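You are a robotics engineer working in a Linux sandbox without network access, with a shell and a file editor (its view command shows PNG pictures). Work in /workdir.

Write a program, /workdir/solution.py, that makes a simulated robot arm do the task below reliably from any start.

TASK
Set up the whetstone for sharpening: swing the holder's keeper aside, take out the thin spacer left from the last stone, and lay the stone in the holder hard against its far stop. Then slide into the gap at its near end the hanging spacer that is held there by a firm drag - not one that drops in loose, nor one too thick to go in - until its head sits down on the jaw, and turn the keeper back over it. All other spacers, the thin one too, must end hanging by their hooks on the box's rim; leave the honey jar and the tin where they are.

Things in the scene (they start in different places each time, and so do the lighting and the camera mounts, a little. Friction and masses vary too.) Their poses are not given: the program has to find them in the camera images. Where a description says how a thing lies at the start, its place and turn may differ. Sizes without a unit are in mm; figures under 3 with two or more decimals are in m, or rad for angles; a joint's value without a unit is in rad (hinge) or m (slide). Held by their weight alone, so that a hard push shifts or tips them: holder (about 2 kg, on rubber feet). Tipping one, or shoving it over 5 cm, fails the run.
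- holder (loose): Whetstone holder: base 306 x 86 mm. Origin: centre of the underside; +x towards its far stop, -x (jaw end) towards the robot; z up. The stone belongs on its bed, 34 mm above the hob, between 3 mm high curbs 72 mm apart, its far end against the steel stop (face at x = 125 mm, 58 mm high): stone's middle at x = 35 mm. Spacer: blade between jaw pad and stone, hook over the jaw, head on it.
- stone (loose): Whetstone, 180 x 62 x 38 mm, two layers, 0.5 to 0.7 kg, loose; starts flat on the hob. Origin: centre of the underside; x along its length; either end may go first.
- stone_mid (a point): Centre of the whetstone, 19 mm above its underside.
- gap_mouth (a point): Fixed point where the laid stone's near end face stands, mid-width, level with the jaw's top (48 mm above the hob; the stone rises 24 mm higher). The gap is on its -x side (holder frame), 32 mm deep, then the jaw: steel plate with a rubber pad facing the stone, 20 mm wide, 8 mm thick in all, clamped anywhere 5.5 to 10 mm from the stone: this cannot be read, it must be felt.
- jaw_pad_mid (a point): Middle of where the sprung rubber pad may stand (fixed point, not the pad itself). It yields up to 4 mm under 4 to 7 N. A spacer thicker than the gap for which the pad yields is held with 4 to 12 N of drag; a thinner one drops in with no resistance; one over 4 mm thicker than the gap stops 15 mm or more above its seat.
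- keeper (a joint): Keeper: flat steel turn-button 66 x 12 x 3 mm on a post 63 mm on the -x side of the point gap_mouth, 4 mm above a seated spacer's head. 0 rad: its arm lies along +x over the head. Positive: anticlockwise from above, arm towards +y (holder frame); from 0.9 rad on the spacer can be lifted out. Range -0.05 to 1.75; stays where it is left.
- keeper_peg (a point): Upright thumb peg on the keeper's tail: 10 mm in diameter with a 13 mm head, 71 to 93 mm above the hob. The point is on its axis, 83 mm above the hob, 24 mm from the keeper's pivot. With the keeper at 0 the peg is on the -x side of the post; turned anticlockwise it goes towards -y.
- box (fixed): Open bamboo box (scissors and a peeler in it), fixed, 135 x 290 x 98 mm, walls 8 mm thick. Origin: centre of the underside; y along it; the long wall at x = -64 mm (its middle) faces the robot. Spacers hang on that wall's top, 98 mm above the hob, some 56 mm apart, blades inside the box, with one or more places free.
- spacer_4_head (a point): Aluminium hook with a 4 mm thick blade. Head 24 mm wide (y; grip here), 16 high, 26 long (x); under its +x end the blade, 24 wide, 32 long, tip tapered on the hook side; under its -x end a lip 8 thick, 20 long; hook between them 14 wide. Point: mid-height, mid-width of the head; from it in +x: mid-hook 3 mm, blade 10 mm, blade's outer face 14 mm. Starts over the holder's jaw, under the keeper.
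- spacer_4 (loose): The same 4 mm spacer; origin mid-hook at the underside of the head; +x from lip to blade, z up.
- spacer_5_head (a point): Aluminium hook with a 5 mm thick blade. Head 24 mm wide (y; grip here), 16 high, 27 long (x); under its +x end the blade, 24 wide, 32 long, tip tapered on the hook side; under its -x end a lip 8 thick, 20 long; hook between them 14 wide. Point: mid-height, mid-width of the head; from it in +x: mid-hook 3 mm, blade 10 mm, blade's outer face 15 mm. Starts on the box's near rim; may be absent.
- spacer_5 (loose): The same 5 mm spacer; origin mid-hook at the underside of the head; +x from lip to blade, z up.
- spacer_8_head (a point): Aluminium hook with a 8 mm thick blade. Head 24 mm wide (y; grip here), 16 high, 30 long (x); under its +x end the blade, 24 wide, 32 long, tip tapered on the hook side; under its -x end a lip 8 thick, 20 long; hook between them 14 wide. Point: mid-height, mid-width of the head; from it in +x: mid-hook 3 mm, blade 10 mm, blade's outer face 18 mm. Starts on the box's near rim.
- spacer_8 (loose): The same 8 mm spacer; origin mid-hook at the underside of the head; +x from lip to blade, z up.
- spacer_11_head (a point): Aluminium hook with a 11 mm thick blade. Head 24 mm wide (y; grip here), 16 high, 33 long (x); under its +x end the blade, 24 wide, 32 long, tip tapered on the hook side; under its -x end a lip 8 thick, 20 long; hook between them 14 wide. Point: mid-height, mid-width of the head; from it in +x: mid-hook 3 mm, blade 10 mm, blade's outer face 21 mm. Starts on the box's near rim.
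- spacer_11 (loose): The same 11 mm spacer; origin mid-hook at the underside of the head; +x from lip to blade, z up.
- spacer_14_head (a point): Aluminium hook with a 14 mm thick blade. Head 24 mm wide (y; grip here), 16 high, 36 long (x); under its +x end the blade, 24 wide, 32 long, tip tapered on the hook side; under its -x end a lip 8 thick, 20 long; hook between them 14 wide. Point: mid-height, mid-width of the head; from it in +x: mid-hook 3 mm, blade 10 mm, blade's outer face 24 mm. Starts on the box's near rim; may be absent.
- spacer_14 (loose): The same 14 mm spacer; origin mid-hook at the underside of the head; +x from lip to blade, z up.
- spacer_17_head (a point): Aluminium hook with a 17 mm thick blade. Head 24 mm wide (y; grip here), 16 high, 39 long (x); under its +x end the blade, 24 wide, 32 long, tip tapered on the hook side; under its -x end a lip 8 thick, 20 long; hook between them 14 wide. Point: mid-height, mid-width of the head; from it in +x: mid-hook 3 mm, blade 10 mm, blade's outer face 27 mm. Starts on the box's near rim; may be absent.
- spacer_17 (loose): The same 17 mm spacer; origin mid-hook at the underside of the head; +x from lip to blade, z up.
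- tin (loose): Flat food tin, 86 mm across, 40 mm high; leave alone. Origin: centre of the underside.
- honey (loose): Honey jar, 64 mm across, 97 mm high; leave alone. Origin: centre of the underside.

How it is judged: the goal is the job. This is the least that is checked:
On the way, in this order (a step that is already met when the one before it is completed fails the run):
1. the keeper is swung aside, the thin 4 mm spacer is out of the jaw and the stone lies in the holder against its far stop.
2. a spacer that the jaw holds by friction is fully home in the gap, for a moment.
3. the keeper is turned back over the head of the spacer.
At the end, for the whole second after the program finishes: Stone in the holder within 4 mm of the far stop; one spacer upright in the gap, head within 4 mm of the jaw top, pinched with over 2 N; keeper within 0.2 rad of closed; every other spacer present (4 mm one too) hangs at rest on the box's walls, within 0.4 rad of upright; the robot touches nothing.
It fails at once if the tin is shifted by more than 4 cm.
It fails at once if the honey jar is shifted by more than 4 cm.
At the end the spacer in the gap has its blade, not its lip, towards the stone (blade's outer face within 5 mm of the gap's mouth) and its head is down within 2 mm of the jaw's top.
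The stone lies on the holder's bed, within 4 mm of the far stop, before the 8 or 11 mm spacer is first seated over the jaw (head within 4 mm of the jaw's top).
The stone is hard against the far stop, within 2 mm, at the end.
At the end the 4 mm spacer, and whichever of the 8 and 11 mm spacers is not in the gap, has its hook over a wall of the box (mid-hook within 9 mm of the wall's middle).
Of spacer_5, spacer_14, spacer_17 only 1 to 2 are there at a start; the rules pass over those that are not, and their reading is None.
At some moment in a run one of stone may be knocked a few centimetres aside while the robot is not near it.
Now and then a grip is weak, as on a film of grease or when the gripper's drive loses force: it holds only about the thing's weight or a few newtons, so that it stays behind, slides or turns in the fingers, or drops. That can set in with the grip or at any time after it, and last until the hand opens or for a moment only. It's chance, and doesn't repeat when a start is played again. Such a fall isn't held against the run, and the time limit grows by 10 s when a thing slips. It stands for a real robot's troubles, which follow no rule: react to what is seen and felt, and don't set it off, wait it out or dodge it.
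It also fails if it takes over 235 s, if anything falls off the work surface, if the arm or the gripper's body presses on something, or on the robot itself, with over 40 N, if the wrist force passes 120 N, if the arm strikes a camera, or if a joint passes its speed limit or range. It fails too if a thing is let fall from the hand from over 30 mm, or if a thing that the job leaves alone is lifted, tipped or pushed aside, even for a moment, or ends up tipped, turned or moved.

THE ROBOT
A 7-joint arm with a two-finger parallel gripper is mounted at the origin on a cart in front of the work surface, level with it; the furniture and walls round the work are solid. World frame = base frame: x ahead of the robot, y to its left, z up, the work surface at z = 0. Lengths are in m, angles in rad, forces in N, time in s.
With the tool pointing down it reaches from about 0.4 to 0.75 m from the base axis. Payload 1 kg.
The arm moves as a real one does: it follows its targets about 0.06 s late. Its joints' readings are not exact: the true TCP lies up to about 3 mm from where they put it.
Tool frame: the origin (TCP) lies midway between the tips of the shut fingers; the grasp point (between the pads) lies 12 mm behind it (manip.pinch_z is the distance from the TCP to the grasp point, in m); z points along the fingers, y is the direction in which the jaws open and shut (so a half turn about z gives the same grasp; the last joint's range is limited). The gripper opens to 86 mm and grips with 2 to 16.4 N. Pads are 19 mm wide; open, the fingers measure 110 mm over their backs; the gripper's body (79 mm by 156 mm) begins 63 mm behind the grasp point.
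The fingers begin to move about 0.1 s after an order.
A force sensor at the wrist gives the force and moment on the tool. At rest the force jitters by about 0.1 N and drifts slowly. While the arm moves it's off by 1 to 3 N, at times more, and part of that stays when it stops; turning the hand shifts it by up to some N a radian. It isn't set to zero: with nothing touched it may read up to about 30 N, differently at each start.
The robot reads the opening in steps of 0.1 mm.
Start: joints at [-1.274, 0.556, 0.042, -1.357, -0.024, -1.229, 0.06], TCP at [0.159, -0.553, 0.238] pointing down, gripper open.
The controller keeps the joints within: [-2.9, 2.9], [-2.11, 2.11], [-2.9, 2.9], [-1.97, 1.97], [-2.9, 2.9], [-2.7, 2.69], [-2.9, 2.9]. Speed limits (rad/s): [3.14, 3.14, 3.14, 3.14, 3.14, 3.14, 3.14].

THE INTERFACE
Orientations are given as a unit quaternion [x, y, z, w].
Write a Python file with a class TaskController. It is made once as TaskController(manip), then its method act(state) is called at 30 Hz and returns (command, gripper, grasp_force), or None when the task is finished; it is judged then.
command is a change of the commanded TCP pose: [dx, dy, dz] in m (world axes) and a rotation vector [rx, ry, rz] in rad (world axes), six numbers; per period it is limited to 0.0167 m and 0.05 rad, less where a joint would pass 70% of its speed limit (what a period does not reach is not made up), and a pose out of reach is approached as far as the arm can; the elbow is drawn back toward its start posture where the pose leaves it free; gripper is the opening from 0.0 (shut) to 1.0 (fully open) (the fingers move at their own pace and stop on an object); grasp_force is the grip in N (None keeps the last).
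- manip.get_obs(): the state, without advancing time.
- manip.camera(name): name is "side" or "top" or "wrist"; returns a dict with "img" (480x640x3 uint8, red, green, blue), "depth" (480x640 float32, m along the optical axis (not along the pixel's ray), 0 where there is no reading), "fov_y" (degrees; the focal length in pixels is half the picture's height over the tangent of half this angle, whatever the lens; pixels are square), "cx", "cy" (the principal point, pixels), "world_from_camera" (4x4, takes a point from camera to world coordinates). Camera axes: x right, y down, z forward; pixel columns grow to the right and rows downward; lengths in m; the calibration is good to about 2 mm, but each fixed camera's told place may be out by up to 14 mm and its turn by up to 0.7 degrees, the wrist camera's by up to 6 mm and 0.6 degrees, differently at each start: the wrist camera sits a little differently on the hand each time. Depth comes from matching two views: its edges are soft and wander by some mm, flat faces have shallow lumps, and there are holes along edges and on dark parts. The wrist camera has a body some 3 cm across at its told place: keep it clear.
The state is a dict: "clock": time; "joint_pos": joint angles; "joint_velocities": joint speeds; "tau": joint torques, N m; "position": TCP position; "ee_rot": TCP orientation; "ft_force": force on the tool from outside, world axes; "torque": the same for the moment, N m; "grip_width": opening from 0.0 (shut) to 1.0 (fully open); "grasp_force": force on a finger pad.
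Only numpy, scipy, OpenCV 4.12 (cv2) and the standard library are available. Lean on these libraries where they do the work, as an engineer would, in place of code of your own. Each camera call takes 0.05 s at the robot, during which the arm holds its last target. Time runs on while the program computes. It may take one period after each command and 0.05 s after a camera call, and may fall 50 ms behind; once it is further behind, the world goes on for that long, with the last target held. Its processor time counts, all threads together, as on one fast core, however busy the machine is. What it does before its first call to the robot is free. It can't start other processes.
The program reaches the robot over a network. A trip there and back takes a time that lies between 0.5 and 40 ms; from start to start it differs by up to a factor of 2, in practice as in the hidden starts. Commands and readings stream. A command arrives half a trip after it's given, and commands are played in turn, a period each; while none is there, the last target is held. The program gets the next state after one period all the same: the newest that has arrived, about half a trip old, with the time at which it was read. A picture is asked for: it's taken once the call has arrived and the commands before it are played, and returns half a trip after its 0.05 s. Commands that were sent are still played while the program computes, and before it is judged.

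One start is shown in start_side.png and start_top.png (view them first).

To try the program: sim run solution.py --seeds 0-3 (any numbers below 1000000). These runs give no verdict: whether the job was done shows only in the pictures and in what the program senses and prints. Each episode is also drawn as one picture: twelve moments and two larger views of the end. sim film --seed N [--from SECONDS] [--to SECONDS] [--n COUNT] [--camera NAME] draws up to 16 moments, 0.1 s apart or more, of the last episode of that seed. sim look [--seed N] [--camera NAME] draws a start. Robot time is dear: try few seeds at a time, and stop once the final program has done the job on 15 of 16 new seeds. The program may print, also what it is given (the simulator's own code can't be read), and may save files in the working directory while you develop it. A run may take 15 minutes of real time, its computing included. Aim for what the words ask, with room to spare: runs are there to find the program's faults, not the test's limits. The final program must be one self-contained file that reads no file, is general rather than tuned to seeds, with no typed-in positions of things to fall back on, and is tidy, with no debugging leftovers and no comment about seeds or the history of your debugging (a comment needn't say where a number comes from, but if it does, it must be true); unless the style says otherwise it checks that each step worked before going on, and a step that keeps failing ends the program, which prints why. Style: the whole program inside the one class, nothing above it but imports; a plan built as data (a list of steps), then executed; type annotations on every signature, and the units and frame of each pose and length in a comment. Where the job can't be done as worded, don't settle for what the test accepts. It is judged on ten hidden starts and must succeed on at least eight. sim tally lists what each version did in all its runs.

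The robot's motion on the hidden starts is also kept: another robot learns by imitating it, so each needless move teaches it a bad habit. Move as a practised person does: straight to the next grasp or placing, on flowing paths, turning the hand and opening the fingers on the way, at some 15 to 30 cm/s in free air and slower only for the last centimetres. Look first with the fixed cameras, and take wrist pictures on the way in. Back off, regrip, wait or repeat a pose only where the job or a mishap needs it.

View /workdir/start_side.png

View /workdir/start_top.png

```bash
cd /workdir; ls -la; sim --help; sim run --help; sim film --help; sim look --help; nproc; python3 -V
```

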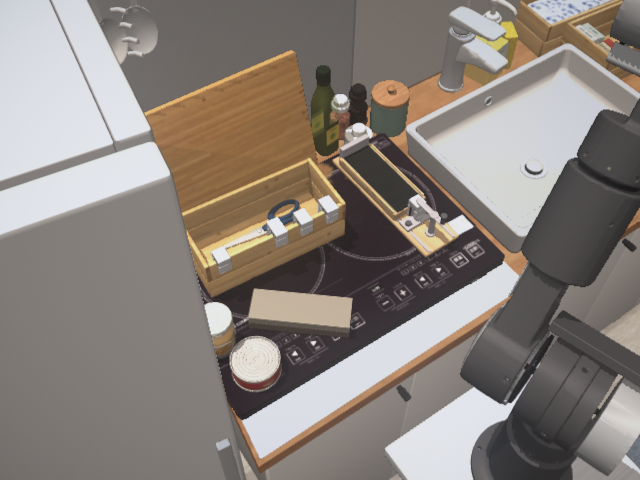

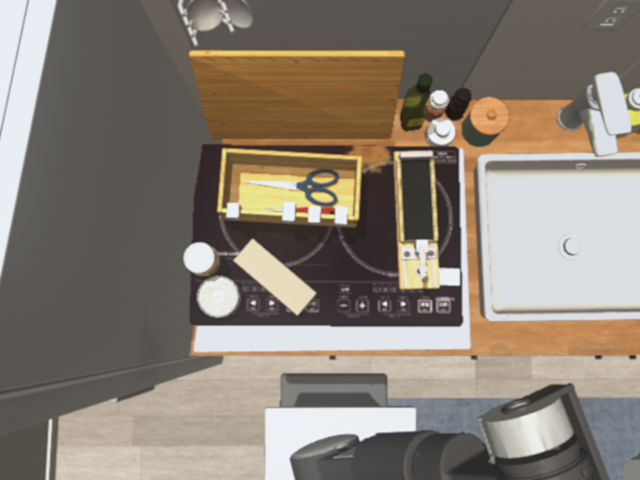

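```text
total 684
drwxr-xr-x  3 agent agent   4096 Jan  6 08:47 .
drwxr-xr-x 23 root  root    4096 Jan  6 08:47 ..
drwxr-xr-x  2 agent agent   4096 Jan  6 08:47 pics
-rw-r--r--  1 agent agent 359858 Jan  1  1970 start_side.png
-rw-r--r--  1 agent agent 326488 Jan  1  1970 start_top.png
usage: sim [-h] {run,look,film,tally} ...

positional arguments:
  {run,look,film,tally}

options:
  -h, --help            show this help message and exit
usage: sim run [-h] [--seeds SEEDS] [--film] program

positional arguments:
  program

options:
  -h, --help     show this help message and exit
  --seeds SEEDS
  --film
usage: sim film [-h] [--seed SEED] [--from START] [--to STOP] [--n N]
                [--camera CAMERA]

options:
  -h, --help       show this help message and exit
  --seed SEED
  --from START
  --to STOP
  --n N
  --camera CAMERA
usage: sim look [-h] [--seed SEED] [--camera CAMERA]

options:
  -h, --help       show this help message and exit
  --seed SEED
  --camera CAMERA
4
Python 3.13.15
```

```bash
cd /workdir; for s in 1 2 3; do sim look --seed $s; done; sim look --seed 1 --camera wrist; ls pics; python3 -c "import matplotlib; print(1)"; pip list 2>/dev/null
```

```text
picture: /workdir/pics/look_1.png
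picture: /workdir/pics/look_2.png
picture: /workdir/pics/look_3.png
picture: /workdir/pics/look_4.png
look_1.png
look_2.png
look_3.png
look_4.png
Traceback (most recent call last):
  File "<string>", line 1, in <module>
    import matplotlib; print(1)
    ^^^^^^^^^^^^^^^^^
ModuleNotFoundError: No module named 'matplotlib'
```

View /workdir/pics/look_1.png

View /workdir/pics/look_2.png

View /workdir/pics/look_3.png

View /workdir/pics/look_4.png

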